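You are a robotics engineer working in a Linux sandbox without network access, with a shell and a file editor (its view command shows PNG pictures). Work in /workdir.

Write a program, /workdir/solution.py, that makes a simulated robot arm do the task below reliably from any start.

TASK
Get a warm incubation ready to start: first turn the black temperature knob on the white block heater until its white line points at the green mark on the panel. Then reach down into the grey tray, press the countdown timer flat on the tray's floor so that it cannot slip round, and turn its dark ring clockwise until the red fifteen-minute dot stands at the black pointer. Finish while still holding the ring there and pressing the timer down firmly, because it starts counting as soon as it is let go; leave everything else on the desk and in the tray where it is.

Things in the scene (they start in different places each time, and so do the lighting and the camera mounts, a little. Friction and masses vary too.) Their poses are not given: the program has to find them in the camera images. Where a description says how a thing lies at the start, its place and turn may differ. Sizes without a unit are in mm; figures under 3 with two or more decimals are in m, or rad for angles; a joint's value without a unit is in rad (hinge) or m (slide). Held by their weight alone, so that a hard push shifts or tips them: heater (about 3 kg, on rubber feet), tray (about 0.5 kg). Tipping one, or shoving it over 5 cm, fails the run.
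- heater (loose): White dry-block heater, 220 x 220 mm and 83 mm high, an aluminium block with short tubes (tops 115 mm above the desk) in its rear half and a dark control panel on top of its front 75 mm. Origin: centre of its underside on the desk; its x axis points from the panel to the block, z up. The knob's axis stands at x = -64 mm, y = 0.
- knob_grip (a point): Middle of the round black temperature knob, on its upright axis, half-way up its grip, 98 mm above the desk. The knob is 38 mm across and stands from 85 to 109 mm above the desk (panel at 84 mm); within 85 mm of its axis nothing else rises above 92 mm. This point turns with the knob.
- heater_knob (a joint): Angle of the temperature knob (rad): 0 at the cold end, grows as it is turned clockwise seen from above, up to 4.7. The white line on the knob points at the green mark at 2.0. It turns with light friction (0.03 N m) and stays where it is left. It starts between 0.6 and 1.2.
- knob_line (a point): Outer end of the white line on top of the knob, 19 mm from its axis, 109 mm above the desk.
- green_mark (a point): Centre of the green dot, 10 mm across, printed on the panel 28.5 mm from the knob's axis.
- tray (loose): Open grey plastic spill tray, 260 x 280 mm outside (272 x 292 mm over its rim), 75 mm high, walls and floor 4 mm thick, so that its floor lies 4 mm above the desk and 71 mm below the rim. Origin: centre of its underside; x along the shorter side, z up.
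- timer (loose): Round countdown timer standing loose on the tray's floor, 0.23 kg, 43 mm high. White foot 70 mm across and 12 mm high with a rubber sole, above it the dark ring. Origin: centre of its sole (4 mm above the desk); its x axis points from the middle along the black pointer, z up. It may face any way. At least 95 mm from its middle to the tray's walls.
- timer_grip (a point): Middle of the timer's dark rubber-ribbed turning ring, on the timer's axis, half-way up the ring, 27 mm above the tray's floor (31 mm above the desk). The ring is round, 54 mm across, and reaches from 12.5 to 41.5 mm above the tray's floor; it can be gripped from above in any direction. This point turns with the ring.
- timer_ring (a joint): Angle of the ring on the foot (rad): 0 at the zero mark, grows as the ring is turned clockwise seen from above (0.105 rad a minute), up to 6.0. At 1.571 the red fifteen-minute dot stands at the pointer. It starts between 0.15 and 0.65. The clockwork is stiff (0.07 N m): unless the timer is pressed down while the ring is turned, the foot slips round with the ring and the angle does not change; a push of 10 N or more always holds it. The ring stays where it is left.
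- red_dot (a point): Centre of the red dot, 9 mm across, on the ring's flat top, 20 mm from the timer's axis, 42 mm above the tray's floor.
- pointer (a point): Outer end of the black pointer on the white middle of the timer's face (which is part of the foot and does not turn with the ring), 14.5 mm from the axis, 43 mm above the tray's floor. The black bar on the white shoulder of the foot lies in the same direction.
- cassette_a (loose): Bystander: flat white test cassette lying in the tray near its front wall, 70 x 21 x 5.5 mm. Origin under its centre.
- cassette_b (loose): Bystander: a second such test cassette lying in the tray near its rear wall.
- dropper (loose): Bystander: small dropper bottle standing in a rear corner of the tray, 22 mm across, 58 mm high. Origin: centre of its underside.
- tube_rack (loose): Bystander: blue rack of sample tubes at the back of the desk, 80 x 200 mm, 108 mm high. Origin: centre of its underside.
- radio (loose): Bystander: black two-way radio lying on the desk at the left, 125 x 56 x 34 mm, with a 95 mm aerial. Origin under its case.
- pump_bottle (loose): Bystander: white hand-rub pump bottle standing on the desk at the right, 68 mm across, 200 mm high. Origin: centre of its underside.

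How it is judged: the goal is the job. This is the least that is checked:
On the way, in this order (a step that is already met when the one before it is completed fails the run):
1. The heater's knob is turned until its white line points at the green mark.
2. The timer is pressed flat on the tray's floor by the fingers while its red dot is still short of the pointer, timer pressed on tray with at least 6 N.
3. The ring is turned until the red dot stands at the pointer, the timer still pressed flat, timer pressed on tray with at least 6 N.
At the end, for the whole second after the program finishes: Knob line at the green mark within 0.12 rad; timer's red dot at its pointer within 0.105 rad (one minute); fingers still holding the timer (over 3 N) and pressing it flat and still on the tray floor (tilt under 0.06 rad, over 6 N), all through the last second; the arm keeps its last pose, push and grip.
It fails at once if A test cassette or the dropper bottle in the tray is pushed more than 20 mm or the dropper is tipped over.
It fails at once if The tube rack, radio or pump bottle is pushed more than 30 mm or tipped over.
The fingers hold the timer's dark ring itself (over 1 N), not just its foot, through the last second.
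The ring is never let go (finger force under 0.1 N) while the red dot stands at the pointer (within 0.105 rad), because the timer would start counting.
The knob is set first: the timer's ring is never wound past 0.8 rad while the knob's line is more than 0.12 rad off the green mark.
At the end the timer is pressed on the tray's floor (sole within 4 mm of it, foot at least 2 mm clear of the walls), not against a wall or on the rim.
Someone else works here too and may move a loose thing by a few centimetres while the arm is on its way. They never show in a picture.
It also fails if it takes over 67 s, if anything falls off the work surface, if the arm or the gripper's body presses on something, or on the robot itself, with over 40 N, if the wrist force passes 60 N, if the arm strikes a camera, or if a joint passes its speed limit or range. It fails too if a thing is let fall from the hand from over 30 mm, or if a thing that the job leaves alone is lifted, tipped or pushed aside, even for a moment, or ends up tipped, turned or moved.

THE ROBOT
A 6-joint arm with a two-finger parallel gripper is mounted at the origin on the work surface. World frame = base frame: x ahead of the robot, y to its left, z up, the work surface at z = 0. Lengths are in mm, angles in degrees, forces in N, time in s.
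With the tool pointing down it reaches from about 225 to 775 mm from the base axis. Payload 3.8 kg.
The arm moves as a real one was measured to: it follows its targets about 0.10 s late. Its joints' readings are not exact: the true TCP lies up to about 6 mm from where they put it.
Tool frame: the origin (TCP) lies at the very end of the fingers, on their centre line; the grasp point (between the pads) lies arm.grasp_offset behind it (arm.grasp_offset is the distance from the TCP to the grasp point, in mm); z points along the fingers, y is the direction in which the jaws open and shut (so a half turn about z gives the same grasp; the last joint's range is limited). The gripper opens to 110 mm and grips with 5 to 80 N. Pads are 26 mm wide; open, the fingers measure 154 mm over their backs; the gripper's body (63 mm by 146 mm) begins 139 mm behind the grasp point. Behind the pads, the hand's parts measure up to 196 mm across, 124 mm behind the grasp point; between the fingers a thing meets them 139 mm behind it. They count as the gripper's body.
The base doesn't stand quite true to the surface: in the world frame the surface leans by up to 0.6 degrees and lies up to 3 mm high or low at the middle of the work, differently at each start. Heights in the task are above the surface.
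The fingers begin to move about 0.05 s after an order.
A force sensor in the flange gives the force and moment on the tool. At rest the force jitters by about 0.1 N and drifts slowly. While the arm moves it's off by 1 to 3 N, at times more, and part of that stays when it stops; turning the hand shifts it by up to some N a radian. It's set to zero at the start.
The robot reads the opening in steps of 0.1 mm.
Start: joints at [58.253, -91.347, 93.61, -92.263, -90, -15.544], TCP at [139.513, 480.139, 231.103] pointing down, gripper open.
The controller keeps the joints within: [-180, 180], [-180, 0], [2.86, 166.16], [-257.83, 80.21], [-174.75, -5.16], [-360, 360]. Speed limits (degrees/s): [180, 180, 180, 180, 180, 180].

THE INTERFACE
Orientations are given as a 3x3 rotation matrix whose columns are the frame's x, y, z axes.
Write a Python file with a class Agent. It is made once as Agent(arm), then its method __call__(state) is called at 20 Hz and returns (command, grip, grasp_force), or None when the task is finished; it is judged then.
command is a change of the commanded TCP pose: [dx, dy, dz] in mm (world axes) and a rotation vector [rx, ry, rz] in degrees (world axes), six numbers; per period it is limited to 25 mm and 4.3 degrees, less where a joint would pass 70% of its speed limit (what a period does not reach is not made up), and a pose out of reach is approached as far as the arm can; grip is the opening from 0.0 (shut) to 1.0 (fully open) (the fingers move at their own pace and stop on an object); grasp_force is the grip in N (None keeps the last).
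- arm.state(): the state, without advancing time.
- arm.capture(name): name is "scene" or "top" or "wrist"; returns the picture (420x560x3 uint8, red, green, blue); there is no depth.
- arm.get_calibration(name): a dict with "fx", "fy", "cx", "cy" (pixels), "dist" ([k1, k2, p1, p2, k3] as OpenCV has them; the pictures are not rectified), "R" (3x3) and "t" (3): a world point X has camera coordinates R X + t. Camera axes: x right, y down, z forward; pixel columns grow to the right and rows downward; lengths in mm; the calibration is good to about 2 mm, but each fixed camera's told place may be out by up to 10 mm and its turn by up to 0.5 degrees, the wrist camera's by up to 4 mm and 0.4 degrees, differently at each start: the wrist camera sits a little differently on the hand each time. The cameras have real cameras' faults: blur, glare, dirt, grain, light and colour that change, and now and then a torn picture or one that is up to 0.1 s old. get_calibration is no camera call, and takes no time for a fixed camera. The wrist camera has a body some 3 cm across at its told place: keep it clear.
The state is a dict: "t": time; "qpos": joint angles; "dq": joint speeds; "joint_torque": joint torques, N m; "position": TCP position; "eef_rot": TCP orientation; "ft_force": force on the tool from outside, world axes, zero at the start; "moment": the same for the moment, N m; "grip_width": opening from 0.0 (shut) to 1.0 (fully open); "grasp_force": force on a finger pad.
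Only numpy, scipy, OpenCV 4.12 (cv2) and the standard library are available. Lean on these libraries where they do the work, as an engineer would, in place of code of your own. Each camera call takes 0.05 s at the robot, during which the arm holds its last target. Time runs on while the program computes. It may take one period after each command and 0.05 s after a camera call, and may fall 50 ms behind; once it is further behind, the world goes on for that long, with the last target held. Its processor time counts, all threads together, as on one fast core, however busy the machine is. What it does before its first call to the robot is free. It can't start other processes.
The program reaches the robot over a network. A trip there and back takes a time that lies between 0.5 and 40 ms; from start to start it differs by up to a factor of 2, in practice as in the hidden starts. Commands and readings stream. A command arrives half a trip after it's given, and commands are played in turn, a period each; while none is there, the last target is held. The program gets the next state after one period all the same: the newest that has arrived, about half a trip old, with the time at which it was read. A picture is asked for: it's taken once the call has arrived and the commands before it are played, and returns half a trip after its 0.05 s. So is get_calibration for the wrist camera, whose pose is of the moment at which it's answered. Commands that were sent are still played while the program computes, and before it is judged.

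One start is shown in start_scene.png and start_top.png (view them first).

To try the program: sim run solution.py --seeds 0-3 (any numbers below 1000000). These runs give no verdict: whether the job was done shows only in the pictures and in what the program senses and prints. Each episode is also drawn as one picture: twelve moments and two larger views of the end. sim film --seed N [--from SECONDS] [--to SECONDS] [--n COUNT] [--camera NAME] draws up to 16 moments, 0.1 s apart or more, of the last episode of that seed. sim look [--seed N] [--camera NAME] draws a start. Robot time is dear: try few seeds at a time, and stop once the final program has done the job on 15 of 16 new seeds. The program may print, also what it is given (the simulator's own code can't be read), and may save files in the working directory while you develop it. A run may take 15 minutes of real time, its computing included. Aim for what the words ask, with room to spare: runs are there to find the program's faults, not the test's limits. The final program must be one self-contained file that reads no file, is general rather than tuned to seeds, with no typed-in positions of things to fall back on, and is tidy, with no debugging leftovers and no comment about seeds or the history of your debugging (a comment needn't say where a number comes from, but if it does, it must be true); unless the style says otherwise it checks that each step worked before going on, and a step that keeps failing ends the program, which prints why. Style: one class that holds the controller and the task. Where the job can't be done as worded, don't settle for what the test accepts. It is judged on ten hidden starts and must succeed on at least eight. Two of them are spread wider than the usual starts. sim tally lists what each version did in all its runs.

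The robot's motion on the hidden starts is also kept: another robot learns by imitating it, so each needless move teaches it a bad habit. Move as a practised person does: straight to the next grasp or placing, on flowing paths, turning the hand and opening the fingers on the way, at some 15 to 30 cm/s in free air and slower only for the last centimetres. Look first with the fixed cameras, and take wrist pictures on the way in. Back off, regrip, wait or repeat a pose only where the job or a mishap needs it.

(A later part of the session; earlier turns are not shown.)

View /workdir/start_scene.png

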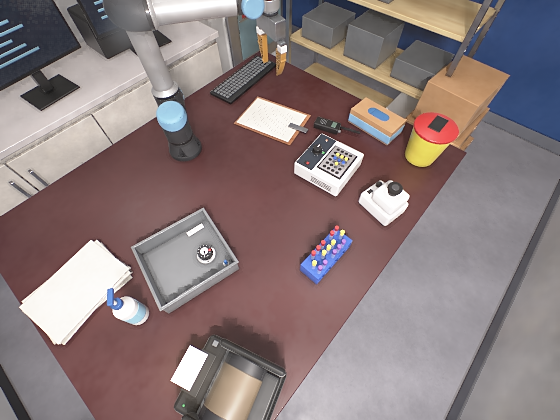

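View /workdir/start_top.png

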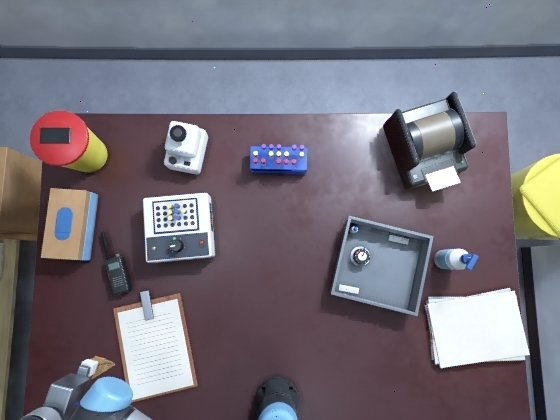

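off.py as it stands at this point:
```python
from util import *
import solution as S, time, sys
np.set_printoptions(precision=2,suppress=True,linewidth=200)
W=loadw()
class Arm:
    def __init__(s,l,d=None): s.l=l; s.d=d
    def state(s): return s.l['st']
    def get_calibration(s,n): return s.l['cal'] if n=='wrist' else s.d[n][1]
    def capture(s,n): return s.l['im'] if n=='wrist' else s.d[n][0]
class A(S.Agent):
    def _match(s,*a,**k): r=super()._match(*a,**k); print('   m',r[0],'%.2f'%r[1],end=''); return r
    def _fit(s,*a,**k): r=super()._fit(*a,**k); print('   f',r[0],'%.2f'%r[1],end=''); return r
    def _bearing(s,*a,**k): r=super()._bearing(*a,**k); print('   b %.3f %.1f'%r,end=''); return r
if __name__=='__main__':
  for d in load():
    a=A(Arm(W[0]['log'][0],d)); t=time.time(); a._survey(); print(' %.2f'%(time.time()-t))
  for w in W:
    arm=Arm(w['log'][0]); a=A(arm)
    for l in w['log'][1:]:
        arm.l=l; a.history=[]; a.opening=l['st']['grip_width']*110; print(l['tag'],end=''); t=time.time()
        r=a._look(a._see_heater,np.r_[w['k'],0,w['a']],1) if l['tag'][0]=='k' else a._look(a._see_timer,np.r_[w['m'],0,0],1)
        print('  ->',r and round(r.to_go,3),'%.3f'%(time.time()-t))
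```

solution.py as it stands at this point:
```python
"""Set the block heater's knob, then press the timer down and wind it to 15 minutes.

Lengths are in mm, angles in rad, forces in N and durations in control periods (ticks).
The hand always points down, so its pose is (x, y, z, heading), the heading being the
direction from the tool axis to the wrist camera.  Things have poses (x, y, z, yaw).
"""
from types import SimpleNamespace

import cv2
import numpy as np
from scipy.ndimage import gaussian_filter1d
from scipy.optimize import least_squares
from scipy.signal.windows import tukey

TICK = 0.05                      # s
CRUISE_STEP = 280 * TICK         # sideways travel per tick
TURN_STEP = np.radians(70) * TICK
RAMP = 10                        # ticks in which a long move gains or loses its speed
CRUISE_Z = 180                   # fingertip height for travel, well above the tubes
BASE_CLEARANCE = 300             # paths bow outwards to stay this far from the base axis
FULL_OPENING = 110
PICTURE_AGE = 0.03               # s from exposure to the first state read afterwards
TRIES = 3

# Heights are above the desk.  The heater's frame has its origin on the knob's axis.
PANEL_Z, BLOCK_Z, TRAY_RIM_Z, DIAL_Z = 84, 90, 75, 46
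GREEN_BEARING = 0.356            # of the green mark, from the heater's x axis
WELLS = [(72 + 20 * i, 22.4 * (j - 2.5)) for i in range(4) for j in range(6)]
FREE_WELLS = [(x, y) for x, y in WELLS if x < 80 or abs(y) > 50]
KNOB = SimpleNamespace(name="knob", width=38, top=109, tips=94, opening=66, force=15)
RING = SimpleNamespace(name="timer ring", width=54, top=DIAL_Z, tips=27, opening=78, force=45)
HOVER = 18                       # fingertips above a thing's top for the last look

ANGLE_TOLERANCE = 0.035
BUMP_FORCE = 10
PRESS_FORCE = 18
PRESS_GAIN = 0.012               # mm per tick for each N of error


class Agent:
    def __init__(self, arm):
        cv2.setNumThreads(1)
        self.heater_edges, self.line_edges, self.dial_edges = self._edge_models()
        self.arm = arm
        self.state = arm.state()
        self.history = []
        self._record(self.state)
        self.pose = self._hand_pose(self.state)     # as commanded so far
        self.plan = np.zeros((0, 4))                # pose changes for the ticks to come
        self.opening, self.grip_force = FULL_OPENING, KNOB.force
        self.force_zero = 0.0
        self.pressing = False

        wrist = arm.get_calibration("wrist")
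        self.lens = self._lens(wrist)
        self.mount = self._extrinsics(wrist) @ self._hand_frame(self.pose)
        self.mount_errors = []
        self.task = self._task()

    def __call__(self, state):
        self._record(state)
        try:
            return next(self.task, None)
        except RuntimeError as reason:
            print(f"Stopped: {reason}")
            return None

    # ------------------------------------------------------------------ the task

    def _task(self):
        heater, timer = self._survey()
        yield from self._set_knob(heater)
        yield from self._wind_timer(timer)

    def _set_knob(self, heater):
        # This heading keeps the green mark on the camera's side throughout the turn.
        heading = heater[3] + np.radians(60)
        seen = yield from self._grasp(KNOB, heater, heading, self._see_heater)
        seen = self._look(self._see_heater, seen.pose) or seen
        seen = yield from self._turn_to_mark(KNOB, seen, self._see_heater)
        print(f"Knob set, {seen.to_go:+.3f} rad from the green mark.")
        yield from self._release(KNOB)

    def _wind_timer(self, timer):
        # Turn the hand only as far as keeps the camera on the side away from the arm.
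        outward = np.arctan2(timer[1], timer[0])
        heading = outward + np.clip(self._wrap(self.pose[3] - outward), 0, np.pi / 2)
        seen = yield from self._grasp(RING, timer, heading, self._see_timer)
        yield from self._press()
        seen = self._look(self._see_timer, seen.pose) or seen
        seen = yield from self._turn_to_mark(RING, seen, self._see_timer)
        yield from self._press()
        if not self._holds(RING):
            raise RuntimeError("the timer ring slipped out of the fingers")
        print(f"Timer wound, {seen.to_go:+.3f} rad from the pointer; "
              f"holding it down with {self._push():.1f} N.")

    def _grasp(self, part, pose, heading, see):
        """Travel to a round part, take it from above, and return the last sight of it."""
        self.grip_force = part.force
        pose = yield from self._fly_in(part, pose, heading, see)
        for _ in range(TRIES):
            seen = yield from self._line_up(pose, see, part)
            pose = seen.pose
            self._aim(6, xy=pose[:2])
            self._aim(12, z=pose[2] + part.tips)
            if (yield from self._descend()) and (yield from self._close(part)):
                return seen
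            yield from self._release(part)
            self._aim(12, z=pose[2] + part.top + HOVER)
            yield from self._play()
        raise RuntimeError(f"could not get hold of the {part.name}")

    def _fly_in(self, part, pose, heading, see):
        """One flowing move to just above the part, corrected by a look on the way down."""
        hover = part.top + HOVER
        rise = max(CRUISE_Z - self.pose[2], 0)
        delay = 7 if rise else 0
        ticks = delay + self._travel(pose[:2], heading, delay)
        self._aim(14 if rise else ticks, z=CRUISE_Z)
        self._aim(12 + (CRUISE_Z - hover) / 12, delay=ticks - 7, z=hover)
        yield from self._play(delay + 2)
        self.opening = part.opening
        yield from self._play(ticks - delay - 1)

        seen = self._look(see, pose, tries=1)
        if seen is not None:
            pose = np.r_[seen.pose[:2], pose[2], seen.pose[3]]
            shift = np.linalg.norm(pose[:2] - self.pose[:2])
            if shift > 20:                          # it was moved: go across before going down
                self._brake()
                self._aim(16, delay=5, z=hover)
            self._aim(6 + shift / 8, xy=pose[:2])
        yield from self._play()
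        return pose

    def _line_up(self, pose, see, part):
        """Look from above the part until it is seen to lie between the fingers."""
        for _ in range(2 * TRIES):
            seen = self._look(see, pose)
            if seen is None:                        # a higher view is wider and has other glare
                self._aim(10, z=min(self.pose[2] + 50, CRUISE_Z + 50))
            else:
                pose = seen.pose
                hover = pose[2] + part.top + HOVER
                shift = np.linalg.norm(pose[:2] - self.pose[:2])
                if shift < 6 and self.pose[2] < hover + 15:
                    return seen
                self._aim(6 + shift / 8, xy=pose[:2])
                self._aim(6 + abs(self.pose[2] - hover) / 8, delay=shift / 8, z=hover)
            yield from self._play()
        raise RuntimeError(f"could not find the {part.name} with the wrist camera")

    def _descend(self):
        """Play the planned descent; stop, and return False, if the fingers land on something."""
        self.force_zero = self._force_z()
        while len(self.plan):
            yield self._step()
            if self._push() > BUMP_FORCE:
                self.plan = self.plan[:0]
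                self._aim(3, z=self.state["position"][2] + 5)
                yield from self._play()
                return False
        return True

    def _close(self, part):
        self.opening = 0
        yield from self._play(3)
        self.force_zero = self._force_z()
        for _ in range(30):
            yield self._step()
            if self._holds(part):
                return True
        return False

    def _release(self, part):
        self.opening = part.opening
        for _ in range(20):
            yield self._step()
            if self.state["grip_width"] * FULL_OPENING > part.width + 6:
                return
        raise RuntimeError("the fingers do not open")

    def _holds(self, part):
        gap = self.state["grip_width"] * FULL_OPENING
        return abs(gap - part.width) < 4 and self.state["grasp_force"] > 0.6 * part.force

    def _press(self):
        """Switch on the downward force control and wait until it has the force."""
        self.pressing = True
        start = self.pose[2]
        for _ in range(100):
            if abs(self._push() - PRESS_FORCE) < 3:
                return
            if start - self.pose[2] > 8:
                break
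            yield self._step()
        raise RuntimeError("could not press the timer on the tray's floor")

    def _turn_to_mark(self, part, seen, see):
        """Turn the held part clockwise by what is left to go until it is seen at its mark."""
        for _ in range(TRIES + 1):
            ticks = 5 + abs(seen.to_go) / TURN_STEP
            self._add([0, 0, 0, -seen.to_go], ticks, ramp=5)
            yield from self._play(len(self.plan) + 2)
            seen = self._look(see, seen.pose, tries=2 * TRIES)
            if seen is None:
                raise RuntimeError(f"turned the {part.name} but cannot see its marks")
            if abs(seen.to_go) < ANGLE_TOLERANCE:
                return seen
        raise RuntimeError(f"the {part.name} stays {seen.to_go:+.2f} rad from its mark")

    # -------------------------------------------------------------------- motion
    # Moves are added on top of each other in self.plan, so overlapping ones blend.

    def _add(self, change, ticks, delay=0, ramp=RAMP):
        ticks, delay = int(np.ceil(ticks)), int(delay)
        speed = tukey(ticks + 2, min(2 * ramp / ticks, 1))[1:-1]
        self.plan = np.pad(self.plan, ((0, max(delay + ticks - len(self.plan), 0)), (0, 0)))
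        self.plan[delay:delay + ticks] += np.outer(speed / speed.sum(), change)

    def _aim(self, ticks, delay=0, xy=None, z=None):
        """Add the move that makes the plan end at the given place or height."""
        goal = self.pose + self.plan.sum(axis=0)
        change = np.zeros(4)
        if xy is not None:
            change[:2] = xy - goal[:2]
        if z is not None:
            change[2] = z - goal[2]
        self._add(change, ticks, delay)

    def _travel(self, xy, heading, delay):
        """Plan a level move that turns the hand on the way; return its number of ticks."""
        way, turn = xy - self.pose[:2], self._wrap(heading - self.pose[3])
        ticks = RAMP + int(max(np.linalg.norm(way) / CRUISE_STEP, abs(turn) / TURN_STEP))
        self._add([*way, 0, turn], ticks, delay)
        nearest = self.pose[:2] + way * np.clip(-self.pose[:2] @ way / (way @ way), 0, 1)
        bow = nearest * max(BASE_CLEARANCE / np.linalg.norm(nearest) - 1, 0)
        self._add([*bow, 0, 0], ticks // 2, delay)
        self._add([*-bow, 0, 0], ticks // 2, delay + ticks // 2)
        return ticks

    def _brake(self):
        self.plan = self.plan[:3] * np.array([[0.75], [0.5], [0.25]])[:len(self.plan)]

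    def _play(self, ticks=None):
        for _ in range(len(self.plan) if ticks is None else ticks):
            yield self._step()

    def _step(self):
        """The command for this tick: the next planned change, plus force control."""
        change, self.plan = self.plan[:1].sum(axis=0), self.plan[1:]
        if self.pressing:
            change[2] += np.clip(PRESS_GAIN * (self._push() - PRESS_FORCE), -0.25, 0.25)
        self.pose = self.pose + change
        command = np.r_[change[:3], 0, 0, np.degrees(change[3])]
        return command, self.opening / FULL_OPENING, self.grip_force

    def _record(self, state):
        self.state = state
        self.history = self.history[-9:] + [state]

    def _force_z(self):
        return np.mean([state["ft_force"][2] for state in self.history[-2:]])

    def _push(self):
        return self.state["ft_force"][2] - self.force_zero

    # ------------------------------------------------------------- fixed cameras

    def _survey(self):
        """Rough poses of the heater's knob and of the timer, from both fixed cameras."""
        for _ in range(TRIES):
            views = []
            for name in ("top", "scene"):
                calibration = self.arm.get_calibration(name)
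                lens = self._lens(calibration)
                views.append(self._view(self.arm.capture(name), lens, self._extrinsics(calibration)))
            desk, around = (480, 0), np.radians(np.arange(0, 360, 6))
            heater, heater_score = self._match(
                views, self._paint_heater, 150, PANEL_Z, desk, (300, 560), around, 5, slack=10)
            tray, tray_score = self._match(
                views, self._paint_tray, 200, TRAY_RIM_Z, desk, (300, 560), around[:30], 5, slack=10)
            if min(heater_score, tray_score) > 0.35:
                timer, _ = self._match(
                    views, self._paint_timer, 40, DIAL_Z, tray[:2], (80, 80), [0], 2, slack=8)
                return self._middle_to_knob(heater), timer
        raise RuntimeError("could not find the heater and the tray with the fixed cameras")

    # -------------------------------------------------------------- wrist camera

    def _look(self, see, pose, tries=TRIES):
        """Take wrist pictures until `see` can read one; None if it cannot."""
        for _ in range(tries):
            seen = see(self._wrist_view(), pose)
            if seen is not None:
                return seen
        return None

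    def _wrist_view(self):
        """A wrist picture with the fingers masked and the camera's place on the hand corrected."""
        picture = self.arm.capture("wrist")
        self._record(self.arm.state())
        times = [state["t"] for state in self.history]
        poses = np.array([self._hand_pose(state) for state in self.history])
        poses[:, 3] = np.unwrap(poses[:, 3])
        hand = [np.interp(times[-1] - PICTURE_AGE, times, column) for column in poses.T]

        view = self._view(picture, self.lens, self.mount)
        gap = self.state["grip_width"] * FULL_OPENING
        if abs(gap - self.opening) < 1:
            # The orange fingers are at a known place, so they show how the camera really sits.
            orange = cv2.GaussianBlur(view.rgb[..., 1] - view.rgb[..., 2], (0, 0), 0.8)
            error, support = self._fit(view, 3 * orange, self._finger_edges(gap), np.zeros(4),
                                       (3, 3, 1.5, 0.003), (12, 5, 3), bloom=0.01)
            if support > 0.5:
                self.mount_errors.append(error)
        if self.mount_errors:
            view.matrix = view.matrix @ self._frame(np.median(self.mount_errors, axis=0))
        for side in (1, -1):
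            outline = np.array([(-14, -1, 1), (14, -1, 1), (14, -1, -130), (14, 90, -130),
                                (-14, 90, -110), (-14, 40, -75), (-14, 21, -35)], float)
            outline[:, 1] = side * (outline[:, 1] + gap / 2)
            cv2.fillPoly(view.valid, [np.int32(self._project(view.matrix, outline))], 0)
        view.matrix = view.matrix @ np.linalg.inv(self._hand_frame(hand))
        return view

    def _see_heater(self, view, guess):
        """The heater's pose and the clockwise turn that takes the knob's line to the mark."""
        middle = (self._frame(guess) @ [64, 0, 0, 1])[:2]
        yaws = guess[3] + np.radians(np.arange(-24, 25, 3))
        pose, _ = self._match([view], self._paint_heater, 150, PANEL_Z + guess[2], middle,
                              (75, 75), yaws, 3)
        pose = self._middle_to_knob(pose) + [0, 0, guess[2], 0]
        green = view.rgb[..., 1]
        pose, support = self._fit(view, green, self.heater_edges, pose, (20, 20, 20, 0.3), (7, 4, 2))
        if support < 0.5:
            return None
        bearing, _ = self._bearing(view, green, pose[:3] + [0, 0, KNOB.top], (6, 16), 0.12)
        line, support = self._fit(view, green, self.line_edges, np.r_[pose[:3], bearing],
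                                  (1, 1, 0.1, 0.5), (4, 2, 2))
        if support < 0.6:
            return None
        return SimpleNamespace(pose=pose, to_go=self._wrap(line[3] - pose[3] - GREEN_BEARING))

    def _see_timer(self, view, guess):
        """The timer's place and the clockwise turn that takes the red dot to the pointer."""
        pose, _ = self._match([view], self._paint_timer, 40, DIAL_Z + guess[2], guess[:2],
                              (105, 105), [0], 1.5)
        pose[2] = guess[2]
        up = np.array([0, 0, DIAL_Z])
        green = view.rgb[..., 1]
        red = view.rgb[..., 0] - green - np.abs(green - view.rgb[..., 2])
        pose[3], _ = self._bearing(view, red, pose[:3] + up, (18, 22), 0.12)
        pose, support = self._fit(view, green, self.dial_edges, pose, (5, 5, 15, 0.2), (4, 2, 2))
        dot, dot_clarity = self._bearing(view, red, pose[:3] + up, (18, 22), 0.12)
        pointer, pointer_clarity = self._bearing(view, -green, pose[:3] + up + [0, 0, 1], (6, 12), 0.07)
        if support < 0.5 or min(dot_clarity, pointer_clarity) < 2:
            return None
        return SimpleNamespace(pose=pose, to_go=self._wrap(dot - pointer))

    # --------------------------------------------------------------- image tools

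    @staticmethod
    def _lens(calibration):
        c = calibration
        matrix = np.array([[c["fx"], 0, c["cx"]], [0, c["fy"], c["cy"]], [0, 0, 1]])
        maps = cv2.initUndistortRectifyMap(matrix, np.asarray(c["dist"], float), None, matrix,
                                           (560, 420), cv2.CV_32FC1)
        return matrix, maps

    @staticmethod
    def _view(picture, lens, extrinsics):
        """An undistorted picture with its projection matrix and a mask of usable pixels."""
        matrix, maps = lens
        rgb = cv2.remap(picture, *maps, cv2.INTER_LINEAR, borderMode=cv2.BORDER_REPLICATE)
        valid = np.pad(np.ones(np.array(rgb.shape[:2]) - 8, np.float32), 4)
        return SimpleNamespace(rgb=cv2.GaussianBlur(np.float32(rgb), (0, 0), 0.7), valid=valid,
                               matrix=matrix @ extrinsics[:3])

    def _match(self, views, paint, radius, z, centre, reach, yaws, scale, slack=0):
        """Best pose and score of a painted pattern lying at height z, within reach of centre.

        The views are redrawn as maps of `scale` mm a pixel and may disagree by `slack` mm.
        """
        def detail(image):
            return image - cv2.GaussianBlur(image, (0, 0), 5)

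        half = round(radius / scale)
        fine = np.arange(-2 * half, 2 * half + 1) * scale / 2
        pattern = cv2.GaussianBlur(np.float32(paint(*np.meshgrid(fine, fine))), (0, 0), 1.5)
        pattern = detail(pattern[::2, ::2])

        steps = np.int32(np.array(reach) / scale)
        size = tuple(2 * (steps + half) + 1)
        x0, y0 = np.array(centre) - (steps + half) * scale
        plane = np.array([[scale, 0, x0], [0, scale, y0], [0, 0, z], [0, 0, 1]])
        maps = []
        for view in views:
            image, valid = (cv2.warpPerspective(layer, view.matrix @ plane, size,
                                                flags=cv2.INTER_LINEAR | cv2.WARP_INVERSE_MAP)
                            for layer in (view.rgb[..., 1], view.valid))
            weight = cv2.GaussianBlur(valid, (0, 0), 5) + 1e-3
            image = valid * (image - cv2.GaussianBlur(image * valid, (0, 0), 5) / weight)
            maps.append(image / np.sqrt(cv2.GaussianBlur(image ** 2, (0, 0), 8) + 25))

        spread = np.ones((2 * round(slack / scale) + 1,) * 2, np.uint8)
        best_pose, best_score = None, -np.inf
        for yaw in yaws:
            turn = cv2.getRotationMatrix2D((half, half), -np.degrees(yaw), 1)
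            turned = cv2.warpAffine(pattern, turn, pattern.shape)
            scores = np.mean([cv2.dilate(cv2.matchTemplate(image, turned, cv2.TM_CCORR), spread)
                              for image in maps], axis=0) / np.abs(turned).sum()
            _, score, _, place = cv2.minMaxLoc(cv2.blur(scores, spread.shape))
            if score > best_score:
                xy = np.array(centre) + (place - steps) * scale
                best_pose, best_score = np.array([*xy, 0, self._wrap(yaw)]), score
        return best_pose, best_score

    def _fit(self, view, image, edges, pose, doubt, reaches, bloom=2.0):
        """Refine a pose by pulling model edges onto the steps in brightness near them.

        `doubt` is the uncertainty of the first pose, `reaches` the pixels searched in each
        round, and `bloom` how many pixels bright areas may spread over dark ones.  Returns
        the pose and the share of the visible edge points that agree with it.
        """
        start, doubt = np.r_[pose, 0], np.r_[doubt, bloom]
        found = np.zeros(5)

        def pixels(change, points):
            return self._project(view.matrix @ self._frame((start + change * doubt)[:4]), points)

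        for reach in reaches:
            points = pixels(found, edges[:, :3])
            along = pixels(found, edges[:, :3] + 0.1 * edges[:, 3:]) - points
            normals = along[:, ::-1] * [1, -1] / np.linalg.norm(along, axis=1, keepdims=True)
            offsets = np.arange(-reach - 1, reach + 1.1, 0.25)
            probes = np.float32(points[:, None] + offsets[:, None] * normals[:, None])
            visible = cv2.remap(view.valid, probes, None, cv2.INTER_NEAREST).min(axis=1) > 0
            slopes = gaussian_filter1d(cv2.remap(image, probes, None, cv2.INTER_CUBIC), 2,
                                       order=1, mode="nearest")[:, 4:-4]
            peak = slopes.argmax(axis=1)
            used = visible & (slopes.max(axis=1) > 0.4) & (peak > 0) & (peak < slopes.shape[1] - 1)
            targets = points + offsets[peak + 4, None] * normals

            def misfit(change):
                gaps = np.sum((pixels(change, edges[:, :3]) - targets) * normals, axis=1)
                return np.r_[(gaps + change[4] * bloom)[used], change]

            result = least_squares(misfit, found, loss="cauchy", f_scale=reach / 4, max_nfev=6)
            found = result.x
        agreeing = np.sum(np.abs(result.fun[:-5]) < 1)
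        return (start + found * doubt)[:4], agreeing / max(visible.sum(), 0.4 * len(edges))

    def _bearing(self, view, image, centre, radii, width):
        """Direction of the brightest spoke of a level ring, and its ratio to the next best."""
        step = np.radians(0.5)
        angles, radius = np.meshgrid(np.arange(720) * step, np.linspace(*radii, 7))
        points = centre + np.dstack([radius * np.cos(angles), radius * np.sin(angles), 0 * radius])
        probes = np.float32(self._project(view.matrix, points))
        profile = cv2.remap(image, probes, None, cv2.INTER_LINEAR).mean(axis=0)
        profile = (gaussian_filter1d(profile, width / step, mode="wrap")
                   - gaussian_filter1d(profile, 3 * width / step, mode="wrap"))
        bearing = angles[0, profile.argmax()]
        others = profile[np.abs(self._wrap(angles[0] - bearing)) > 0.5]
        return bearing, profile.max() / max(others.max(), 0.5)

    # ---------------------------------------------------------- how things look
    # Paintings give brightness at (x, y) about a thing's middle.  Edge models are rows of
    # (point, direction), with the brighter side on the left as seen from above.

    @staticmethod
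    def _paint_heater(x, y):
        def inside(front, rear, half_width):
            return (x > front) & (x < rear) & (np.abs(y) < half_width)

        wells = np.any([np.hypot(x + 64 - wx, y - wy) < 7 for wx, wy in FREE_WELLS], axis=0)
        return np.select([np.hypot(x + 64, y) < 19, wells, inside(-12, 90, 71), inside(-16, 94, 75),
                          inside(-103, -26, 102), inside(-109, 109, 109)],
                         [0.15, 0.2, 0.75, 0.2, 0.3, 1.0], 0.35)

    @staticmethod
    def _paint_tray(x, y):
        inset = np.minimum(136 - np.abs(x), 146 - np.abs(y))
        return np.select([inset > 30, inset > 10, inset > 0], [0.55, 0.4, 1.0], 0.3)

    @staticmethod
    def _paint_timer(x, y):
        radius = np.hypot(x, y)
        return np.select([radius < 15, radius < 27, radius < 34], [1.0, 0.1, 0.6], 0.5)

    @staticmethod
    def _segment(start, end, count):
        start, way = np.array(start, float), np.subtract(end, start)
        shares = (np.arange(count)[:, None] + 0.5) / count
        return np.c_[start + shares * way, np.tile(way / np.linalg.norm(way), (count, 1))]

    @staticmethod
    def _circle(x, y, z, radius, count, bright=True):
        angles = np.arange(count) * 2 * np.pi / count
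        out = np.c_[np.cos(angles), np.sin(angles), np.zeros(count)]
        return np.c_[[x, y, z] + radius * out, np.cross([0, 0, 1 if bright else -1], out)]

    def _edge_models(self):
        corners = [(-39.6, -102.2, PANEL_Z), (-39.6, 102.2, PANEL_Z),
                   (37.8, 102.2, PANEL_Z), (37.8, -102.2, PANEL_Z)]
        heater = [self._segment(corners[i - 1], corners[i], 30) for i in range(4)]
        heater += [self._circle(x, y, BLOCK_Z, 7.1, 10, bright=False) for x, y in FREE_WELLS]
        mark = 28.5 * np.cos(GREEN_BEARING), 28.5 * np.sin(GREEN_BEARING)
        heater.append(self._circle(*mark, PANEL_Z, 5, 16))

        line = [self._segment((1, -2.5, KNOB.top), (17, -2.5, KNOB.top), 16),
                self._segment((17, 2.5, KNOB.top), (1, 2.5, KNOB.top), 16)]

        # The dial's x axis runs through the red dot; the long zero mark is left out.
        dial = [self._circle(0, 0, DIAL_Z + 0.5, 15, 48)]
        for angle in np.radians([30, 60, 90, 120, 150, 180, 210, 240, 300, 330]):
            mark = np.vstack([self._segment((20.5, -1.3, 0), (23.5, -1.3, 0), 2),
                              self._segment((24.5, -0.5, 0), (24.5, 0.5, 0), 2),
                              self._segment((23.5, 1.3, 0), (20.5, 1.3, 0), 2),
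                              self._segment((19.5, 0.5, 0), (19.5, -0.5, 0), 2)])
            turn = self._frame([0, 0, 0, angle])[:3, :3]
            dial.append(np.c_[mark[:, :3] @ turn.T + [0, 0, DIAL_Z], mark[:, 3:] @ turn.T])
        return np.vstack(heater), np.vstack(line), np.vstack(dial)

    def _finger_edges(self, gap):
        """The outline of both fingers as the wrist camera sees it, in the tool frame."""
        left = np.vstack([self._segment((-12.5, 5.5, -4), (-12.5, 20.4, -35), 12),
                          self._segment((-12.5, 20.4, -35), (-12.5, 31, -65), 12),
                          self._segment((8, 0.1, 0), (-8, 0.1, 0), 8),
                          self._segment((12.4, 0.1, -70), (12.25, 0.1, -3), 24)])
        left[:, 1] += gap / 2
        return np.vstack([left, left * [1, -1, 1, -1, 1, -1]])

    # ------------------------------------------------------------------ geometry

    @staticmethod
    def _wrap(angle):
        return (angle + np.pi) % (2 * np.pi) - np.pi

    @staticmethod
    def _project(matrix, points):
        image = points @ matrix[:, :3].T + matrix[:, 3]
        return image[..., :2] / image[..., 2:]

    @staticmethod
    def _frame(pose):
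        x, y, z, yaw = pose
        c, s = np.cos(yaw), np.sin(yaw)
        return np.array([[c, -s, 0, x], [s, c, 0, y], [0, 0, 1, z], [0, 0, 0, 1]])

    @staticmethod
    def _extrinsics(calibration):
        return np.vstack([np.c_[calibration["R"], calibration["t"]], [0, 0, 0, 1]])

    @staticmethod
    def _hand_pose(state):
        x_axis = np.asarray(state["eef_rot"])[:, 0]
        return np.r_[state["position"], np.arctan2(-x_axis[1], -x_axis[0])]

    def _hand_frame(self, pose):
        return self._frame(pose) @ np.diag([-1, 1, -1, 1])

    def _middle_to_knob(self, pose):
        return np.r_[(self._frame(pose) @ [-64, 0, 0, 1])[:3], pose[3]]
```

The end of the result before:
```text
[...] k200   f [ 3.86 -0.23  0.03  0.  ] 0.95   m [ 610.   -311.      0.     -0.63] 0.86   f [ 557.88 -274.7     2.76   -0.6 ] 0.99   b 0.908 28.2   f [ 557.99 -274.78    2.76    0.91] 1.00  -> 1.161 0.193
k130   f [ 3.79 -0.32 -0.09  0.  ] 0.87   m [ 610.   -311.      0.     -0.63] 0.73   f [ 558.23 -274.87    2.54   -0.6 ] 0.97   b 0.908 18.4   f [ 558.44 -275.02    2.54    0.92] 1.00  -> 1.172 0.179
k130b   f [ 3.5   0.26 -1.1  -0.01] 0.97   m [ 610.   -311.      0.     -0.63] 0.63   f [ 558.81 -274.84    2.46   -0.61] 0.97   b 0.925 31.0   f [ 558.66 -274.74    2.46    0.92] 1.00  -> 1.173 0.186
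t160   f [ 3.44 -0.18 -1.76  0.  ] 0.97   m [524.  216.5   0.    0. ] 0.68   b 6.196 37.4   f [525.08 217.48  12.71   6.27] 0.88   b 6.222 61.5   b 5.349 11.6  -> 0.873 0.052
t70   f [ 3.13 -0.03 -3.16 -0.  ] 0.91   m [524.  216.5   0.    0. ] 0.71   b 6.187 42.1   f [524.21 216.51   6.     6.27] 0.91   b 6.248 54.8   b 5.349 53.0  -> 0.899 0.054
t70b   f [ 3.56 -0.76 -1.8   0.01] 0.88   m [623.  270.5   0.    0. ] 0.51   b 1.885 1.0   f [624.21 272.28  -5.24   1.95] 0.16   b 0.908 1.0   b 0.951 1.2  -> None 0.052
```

```bash
cd /workdir; cat > off2.py <<'E'
from off import *
ims=[]
for w in W:
    arm=Arm(w['log'][0]); a=S.Agent(arm)
    for l in w['log']:
        arm.l=l; a.history=[]; a.opening=l['st']['grip_width']*110; a._wrist_view()
    a.opening=-9
    for l in w['log'][1:]:
        arm.l=l; a.history=[]; v=a._wrist_view()
        r=a._see_heater(v,np.r_[w['k'],0,w['a']]) if l['tag'][0]=='k' else a._see_timer(v,np.r_[w['m'],0,0])
        print(l['tag'],r and r.pose[:3],end='')
        if l['tag']=='t70':
            u=np.arange(30,-30.01,-.125);X,Y=np.meshgrid(u,u,indexing='ij');p=a._project(v.matrix@a._frame(r.pose),np.dstack([X,Y,0*X+46])).astype(np.float32)
            im=cv2.remap(v.rgb,p,None,cv2.INTER_CUBIC).clip(0,255).astype(np.uint8)
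            for e in a.dial_edges: cv2.circle(im,(int(240-e[1]*8),int(240-e[0]*8)),1,(0,255,0),-1)
            ims.append(im)
    print()
save('a.png',mosaic(ims,2))
E
python3 off2.py
```

View /workdir/a.png

```text
k200 [450.3  187.75  -2.08]k130 [450.56 188.08  -2.24]k130b [450.49 188.48  -2.03]t160 [ 492.07 -297.5    -1.12]t70 [ 492.51 -297.4    -1.92]t70b [ 492.87 -298.07   -1.12]
k200 [ 515.07 -242.8    -1.46]k130 [ 515.1  -242.5    -1.64]k130b [ 514.85 -242.31   -1.75]t160 [499.74 142.96   5.06]t70 [499.58 143.45   3.96]t70b [499.11 142.48   2.79]
k200 [499.12 284.68   0.72]k130 [499.18 284.94   0.71]k130b [499.13 285.11   0.7 ]t160 [ 603.83 -329.51    2.54]t70 [ 604.41 -329.17    2.62]t70b [ 604.36 -330.26    3.54]
k200 [ 557.61 -274.83    1.64]k130 [ 558.01 -275.06    1.49]k130b [ 558.63 -274.7     1.44]t160 [525.   217.47  12.26]t70 [524.03 216.42   5.32]t70b None
```

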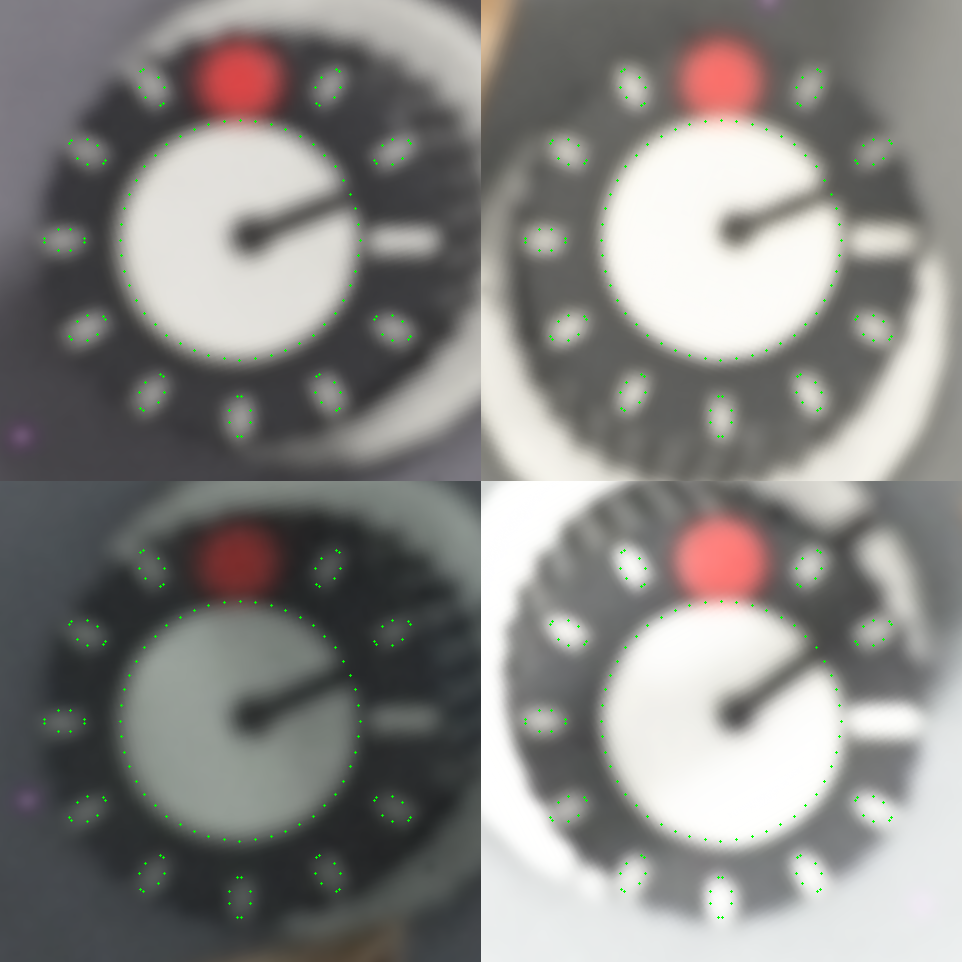

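```bash
cd /workdir; python3 - <<'E'
s=open('solution.py').read()
s=s.replace("""        pose, support = self._fit(view, green, self.dial_edges, pose, (5, 5, 15, 0.2), (4, 2, 2))
""","""        # Glare swells the white middle, so the distance is told by the minute marks alone.
        bloom = 4.0 * (np.hypot(*self.dial_edges[:, :2].T) < 17)
        pose, support = self._fit(view, green, self.dial_edges, pose, (5, 5, 15, 0.2), (4, 2, 2), bloom)
""")
s=s.replace("""        start, doubt = np.r_[pose, 0], np.r_[doubt, bloom]
        found = np.zeros(5)
""","""        found = np.zeros(5)                         # change of pose, and bloom, in doubts
""")
s=s.replace("self._frame((start + change * doubt)[:4]), points)","self._frame(pose + change[:4] * doubt), points)")
s=s.replace("return (start + found * doubt)[:4],","return pose + found[:4] * doubt,")
s=s.replace("bloom=0.01","bloom=0")
s=s.replace("""(20.5, -1.3, 0), (23.5, -1.3, 0), 2),
                              self._segment((24.5, -0.5, 0), (24.5, 0.5, 0), 2),
                              self._segment((23.5, 1.3, 0), (20.5, 1.3, 0), 2),
                              self._segment((19.5, 0.5, 0), (19.5, -0.5, 0), 2)])""","""(20.5, -1.5, 0), (23.5, -1.5, 0), 2),
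                              self._segment((24.6, -0.5, 0), (24.6, 0.5, 0), 3),
                              self._segment((23.5, 1.5, 0), (20.5, 1.5, 0), 2),
                              self._segment((19.5, 0.5, 0), (19.5, -0.5, 0), 3)])""")
s=s.replace("""        pose, _ = self._match([view], self._paint_timer, 40, DIAL_Z + guess[2], guess[:2],
                              (105, 105), [0], 1.5)
        pose[2] = guess[2]
""","""        for reach in (24, 105):
            pose, _ = self._match([view], self._paint_timer, 40, DIAL_Z + guess[2], guess[:2],
                                  (reach, reach), [0], 1.5)
            seen = self._read_dial(view, pose + [0, 0, guess[2], 0])
            if seen is not None:
                return seen
        return None

    def _read_dial(self, view, pose):
""")
open('solution.py','w').write(s)
E
python3 off2.py; python3 off.py | grep ^t | cut -c45-
cat > mkdev.sh <<'E'
cat solution.py | sed 's/^class Agent:/class Base:/' > dev.py
cat >> dev.py <<'F'

import pickle, hashlib
np.set_printoptions(precision=2,suppress=True,linewidth=200)
class Spy:
    def __init__(s,arm): s.a=arm; s.pics=[]; s.cal={}
    def state(s): return s.a.state()
    def get_calibration(s,n): s.cal[n]=s.a.get_calibration(n); return s.cal[n]
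    def capture(s,n): im=s.a.capture(n); s.pics.append((n,im)); return im
class Agent(Base):
    HOLD=0
    def __init__(s,arm):
        s.log=[];s.msg='';s.looks=[];s.done=False;s.extra=0
        super().__init__(Spy(arm))
    def _survey(s):
        r=super()._survey(); print('survey',*r,s.msg); s.msg=''; return r
    def _match(s,*a,**k): r=super()._match(*a,**k); s.msg+=' m%.2f'%r[1]; return r
    def _fit(s,*a,**k): r=super()._fit(*a,**k); s.msg+=' f%.2f'%r[1]; return r
    def _bearing(s,*a,**k): r=super()._bearing(*a,**k); s.msg+=' b%.0f'%r[1]; return r
    def _rep(s,r,v,g,kind):
        s.looks.append((len(s.arm.pics)-1,v.matrix,g,kind,r and r.pose,s.state))
        print('%s t%.2f'%(kind,s.state['t']),'hand',s._hand_pose(s.state),'->',r and r.pose,r and round(r.to_go,3),s.msg,'F',s.state['ft_force'].round(1)); s.msg=''; return r
    def _see_heater(s,v,g): return s._rep(super()._see_heater(v,g),v,g,'H')
    def _see_timer(s,v,g): return s._rep(super()._see_timer(v,g),v,g,'T')
    def __call__(s,st):
        r=None
        if not s.done: r=super().__call__(st)
        if r is None:
            s.done=True
            if s.extra<s.HOLD: s.extra+=1; r=(np.zeros(6),s.opening/110,s.grip_force)
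        s.log.append(np.r_[st['t'],s._hand_pose(st),s.pose,st['ft_force'],st['moment'],st['grip_width']*110,st['grasp_force'],s.force_zero])
        if r is None:
            f='/workdir/data/r_%s.pkl'%hashlib.md5(np.array(s.arm.cal['top']['t']).tobytes()).hexdigest()[:6]
            pickle.dump(dict(log=np.array(s.log),pics=s.arm.pics,cal=s.arm.cal,looks=s.looks),open(f,'wb')); print(f,'mount',np.median(s.mount_errors,0),np.std(s.mount_errors,0),len(s.mount_errors))
        return r
F
sed -i "s/HOLD=0/HOLD=${1:-0}/" dev.py
E
sh mkdev.sh 24; sim run dev.py --seeds 0-1
```

```text
k200 [450.3  187.71  -2.12]k130 [450.56 188.03  -2.28]k130b [450.46 188.47  -2.09]t160 [ 492.46 -297.26    0.8 ]t70 [ 492.93 -297.15   -0.51]t70b [ 493.54 -298.49    1.43]
k200 [ 515.06 -242.78   -1.36]k130 [ 515.1  -242.46   -1.62]k130b [ 514.88 -242.28   -1.73]t160 [499.89 143.08   5.9 ]t70 [499.94 143.71   5.14]t70b [499.75 142.02   5.23]
k200 [499.09 284.67   0.67]k130 [499.16 284.92   0.64]k130b [499.11 285.14   0.65]t160 [ 604.13 -329.28    3.88]t70 [ 605.16 -328.61    5.1 ]t70b [ 604.9  -330.56    5.72]
k200 [ 557.63 -274.82    1.55]k130 [ 558.01 -275.03    1.37]k130b [ 558.66 -274.7     1.34]t160 [523.67 216.66   5.44]t70 [524.5  216.78   6.4 ]t70b None
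[ 493.5 -296.5    0.     0. ] 0.75   b 1.841 105.4   f [ 492.24 -297.35   -0.34    1.77] 0.98   b 1.772 107.0   b 0.585 60.4  -> 1.187 0.046
 493.5 -296.5    0.     0. ] 0.72   b 1.798 115.4   f [ 492.81 -297.18   -1.34    1.77] 0.94   b 1.780 117.5   b 0.576 74.1  -> 1.204 0.046
[ 493.5 -298.     0.     0. ] 0.65   b 1.789 57.3   f [ 493.5  -298.45    0.9     1.77] 0.89   b 1.780 56.0   b 0.593 8.4  -> 1.187 0.045
[499.  142.5   0.    0. ] 0.74   b 4.006 101.0   f [499.81 143.1    5.73   4.01] 0.93   b 4.014 102.8   b 2.854 52.4  -> 1.161 0.046
  142.5   0.    0. ] 0.67   b 3.979 88.5   f [499.69 143.58   4.38   4.01] 0.95   b 4.006 82.9   b 2.854 71.0  -> 1.152 0.046
.  142.5   0.    0. ] 0.70   b 3.971 111.0   f [499.8  142.     5.47   4.01] 0.89   b 4.006 109.5   b 2.836 10.5  -> 1.169 0.054
[ 604.  -329.5    0.     0. ] 0.78   b 1.868 51.1   f [ 604.09 -329.39    3.68    1.83] 0.94   b 1.824 54.0   b 0.663 45.1  -> 1.161 0.044
 604.  -329.5    0.     0. ] 0.74   b 1.850 56.9   f [ 605.15 -328.61    4.96    1.83] 0.86   b 1.833 57.6   b 0.663 17.5  -> 1.169 0.063
[ 604.  -329.5    0.     0. ] 0.74   b 1.859 38.2   f [ 604.81 -330.55    5.41    1.83] 0.85   b 1.824 28.7   b 0.663 16.0  -> 1.161 0.049
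[524.  216.5   0.    0. ] 0.68   b 6.196 37.5   f [523.75 216.65   5.93   6.25] 0.81   b 6.222 52.6   b 5.332 11.4  -> 0.89 0.049
524.  216.5   0.    0. ] 0.71   b 6.187 42.1   f [524.43 216.67   6.39   6.27] 0.84   b 6.240 54.5   b 5.332 52.9  -> 0.908 0.052
[527.  213.5   0.    0. ] 0.43   b 0.157 18.3   f [525.81 213.92  -6.07   0.22] 0.20   b 0.192 17.6   b 5.245 16.9   m [623.  270.5   0.    0. ] 0.51   b 1.876 1.0   f [623.65 273.27  -6.47   1.82] 0.16   b 1.868 1.0   b 0.855 1.3  -> None 0.076
seed 0: ran (15.91 s, 0.42 s of it while the program computed)
  peaks (forces smoothed over 0.04 s; joint_speed as a share of its limit): {'wrist_N': 18.62, 'joint_speed': 0.35}
  printed:
    survey [ 558.22 -267.38    0.     -0.63] [526. 218.   0.   0.]  m0.96 m0.62 m0.72
    H t3.84 hand [ 558.06 -267.2   161.12    0.42] -> [ 558.12 -274.81    0.41   -0.6 ] 1.168  f0.92 m0.82 f0.98 b18 f1.00 F [ 3.3 -2.7 -1.1]
    H t4.42 hand [ 558.03 -274.7   127.25    0.42] -> [ 558.33 -275.      1.83   -0.6 ] 1.17  f0.88 m0.79 f0.96 b23 f1.00 F [ 2.9 -2.  -0.7]
    H t5.34 hand [ 558.39 -275.14   95.85    0.42] -> [ 558.44 -274.96    2.24   -0.6 ] 1.163  m0.63 f0.92 b19 f1.00 F [ 3.9 -4.2  0. ]
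    H t6.80 hand [ 558.38 -275.16   95.83   -0.74] -> [ 558.89 -274.97    2.09   -0.61] 0.006  m0.62 f0.94 b8 f0.97 F [ 3.4 -8.8 -0.7]
    Knob set, +0.006 rad from the green mark.
    T t9.68 hand [526.09 217.82 155.9    0.39] -> [523.66 216.95   2.96   6.24] 0.864  f0.90 m0.68 b41 f0.80 b51 b8 F [ 3.9 -2.7 -1.7]
    T t10.44 hand [523.54 216.95  64.35   0.39] -> [524.58 216.59   5.38  -0.01] 0.908  f0.89 m0.74 b110 f0.86 b90 b36 F [ 3.1 -1.8  0.1]
    T t11.89 hand [525.02 216.66  32.02   0.39] -> [524.99 216.92   5.35   6.27] 0.925  m0.63 b50 f0.86 b49 b50 F [-1.5 -4.3 15.4]
    T t13.09 hand [525.38 216.32  31.97  -0.53] -> None None  m0.46 b16 f0.14 b18 b15 m0.49 b1 f0.18 b1 b1 F [ -0.6 -10.7  17.9]
    T t13.15 hand [525.38 216.32  31.97  -0.53] -> None None  m0.47 b25 f0.18 b23 b17 m0.48 b1 f0.13 b1 b2 F [ -0.2 -11.1  17.9]
    T t13.25 hand [525.38 216.32  31.96  -0.53] -> None None  m0.46 b13 f0.12 b15 b16 m0.48 b1 f0.22 b1 b1 F [ -0.6 -11.   18.2]
    T t13.30 hand [525.38 216.33  31.97  -0.53] -> None None  m0.46 b18 f0.18 b25 b16 m0.48 b1 f0.19 b1 b1 F [ -0.7 -11.3  17.4]
    T t13.36 hand [525.37 216.34  31.96  -0.53] -> None None  m0.46 b17 f0.21 b16 b11 m0.48 b1 f0.22 b1 b1 F [ -0.8 -10.8  17.9]
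    T t13.41 hand [525.39 216.33  31.97  -0.53] -> None None  m0.46 b16 f0.13 b19 b15 m0.48 b1 f0.20 b1 b1 F [ -0.7 -11.4  17.8]
    Stopped: turned the timer ring but cannot see its marks
    /workdir/data/r_a97fb4.pkl mount [ 3.49 -0.26 -2.17  0.  ] [0.46 0.09 1.91 0.  ] 4
seed 1: ran (14.7 s, 0.47 s of it while the program computed)
  peaks (forces smoothed over 0.04 s; joint_speed as a share of its limit): {'wrist_N': 20.36, 'joint_speed': 0.37}
  printed:
    survey [496. 295.   0.   0.] [ 604. -316.    0.    0.]  m0.91 m0.82 m0.60
    H t2.18 hand [495.8  295.05 161.16   1.05] -> [499.18 284.79  -0.94  -0.  ] 0.973  f0.92 m0.86 f1.00 b46 f1.00 F [-0.4  0.3 -1.8]
    H t2.77 hand [499.04 284.93 127.38   1.05] -> [499.32 284.83   0.26  -0.  ] 0.969  f0.86 m0.82 f1.00 b19 f1.00 F [-1.   0.1 -0.2]
    H t3.75 hand [499.19 284.88  94.26   1.05] -> [499.27 285.14   0.71  -0.  ] 0.97  m0.66 f0.98 b15 f1.00 F [-0.8  0.5  0.5]
    H t5.07 hand [499.11 285.    94.25   0.08] -> [499.34 285.11   0.6   -0.01] -0.001  m0.60 f0.99 b9 f1.00 F [-5.3  0.6  1.4]
    Knob set, -0.001 rad from the green mark.
    T t8.34 hand [ 603.96 -315.91  155.83    0.08] -> [ 604.4  -329.54    1.82    1.83] 1.169  f0.86 m0.79 b65 f0.97 b71 b45 F [-3.1 -0.8 -1.6]
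    T t9.09 hand [ 604.27 -329.45   64.34    0.08] -> [ 604.62 -329.65    1.94    1.83] 1.161  f0.93 m0.76 b78 f0.91 b78 b49 F [-3.4 -0.2 -0.3]
    T t10.79 hand [ 604.96 -329.81   28.51    0.08] -> [ 605.64 -329.75    3.21    1.83] 1.169  m0.69 b40 f0.93 b34 b10 F [-8.5  3.8 16.7]
    T t12.20 hand [ 604.77 -330.55   28.46   -1.09] -> [ 605.06 -331.35    3.79    0.66] -0.009  m0.67 b43 f0.89 b48 b31 F [-11.6   4.8  18.1]
    Timer wound, -0.009 rad from the pointer; holding it down with 17.1 N.
    /workdir/data/r_09fde3.pkl mount [ 3.14  3.71 -1.01 -0.  ] [0.04 0.03 0.45 0.  ] 4
seed 0 drawn, picture: /workdir/pics/film_19_0.png
seed 1 drawn, picture: /workdir/pics/film_19_1.png
2 run
```

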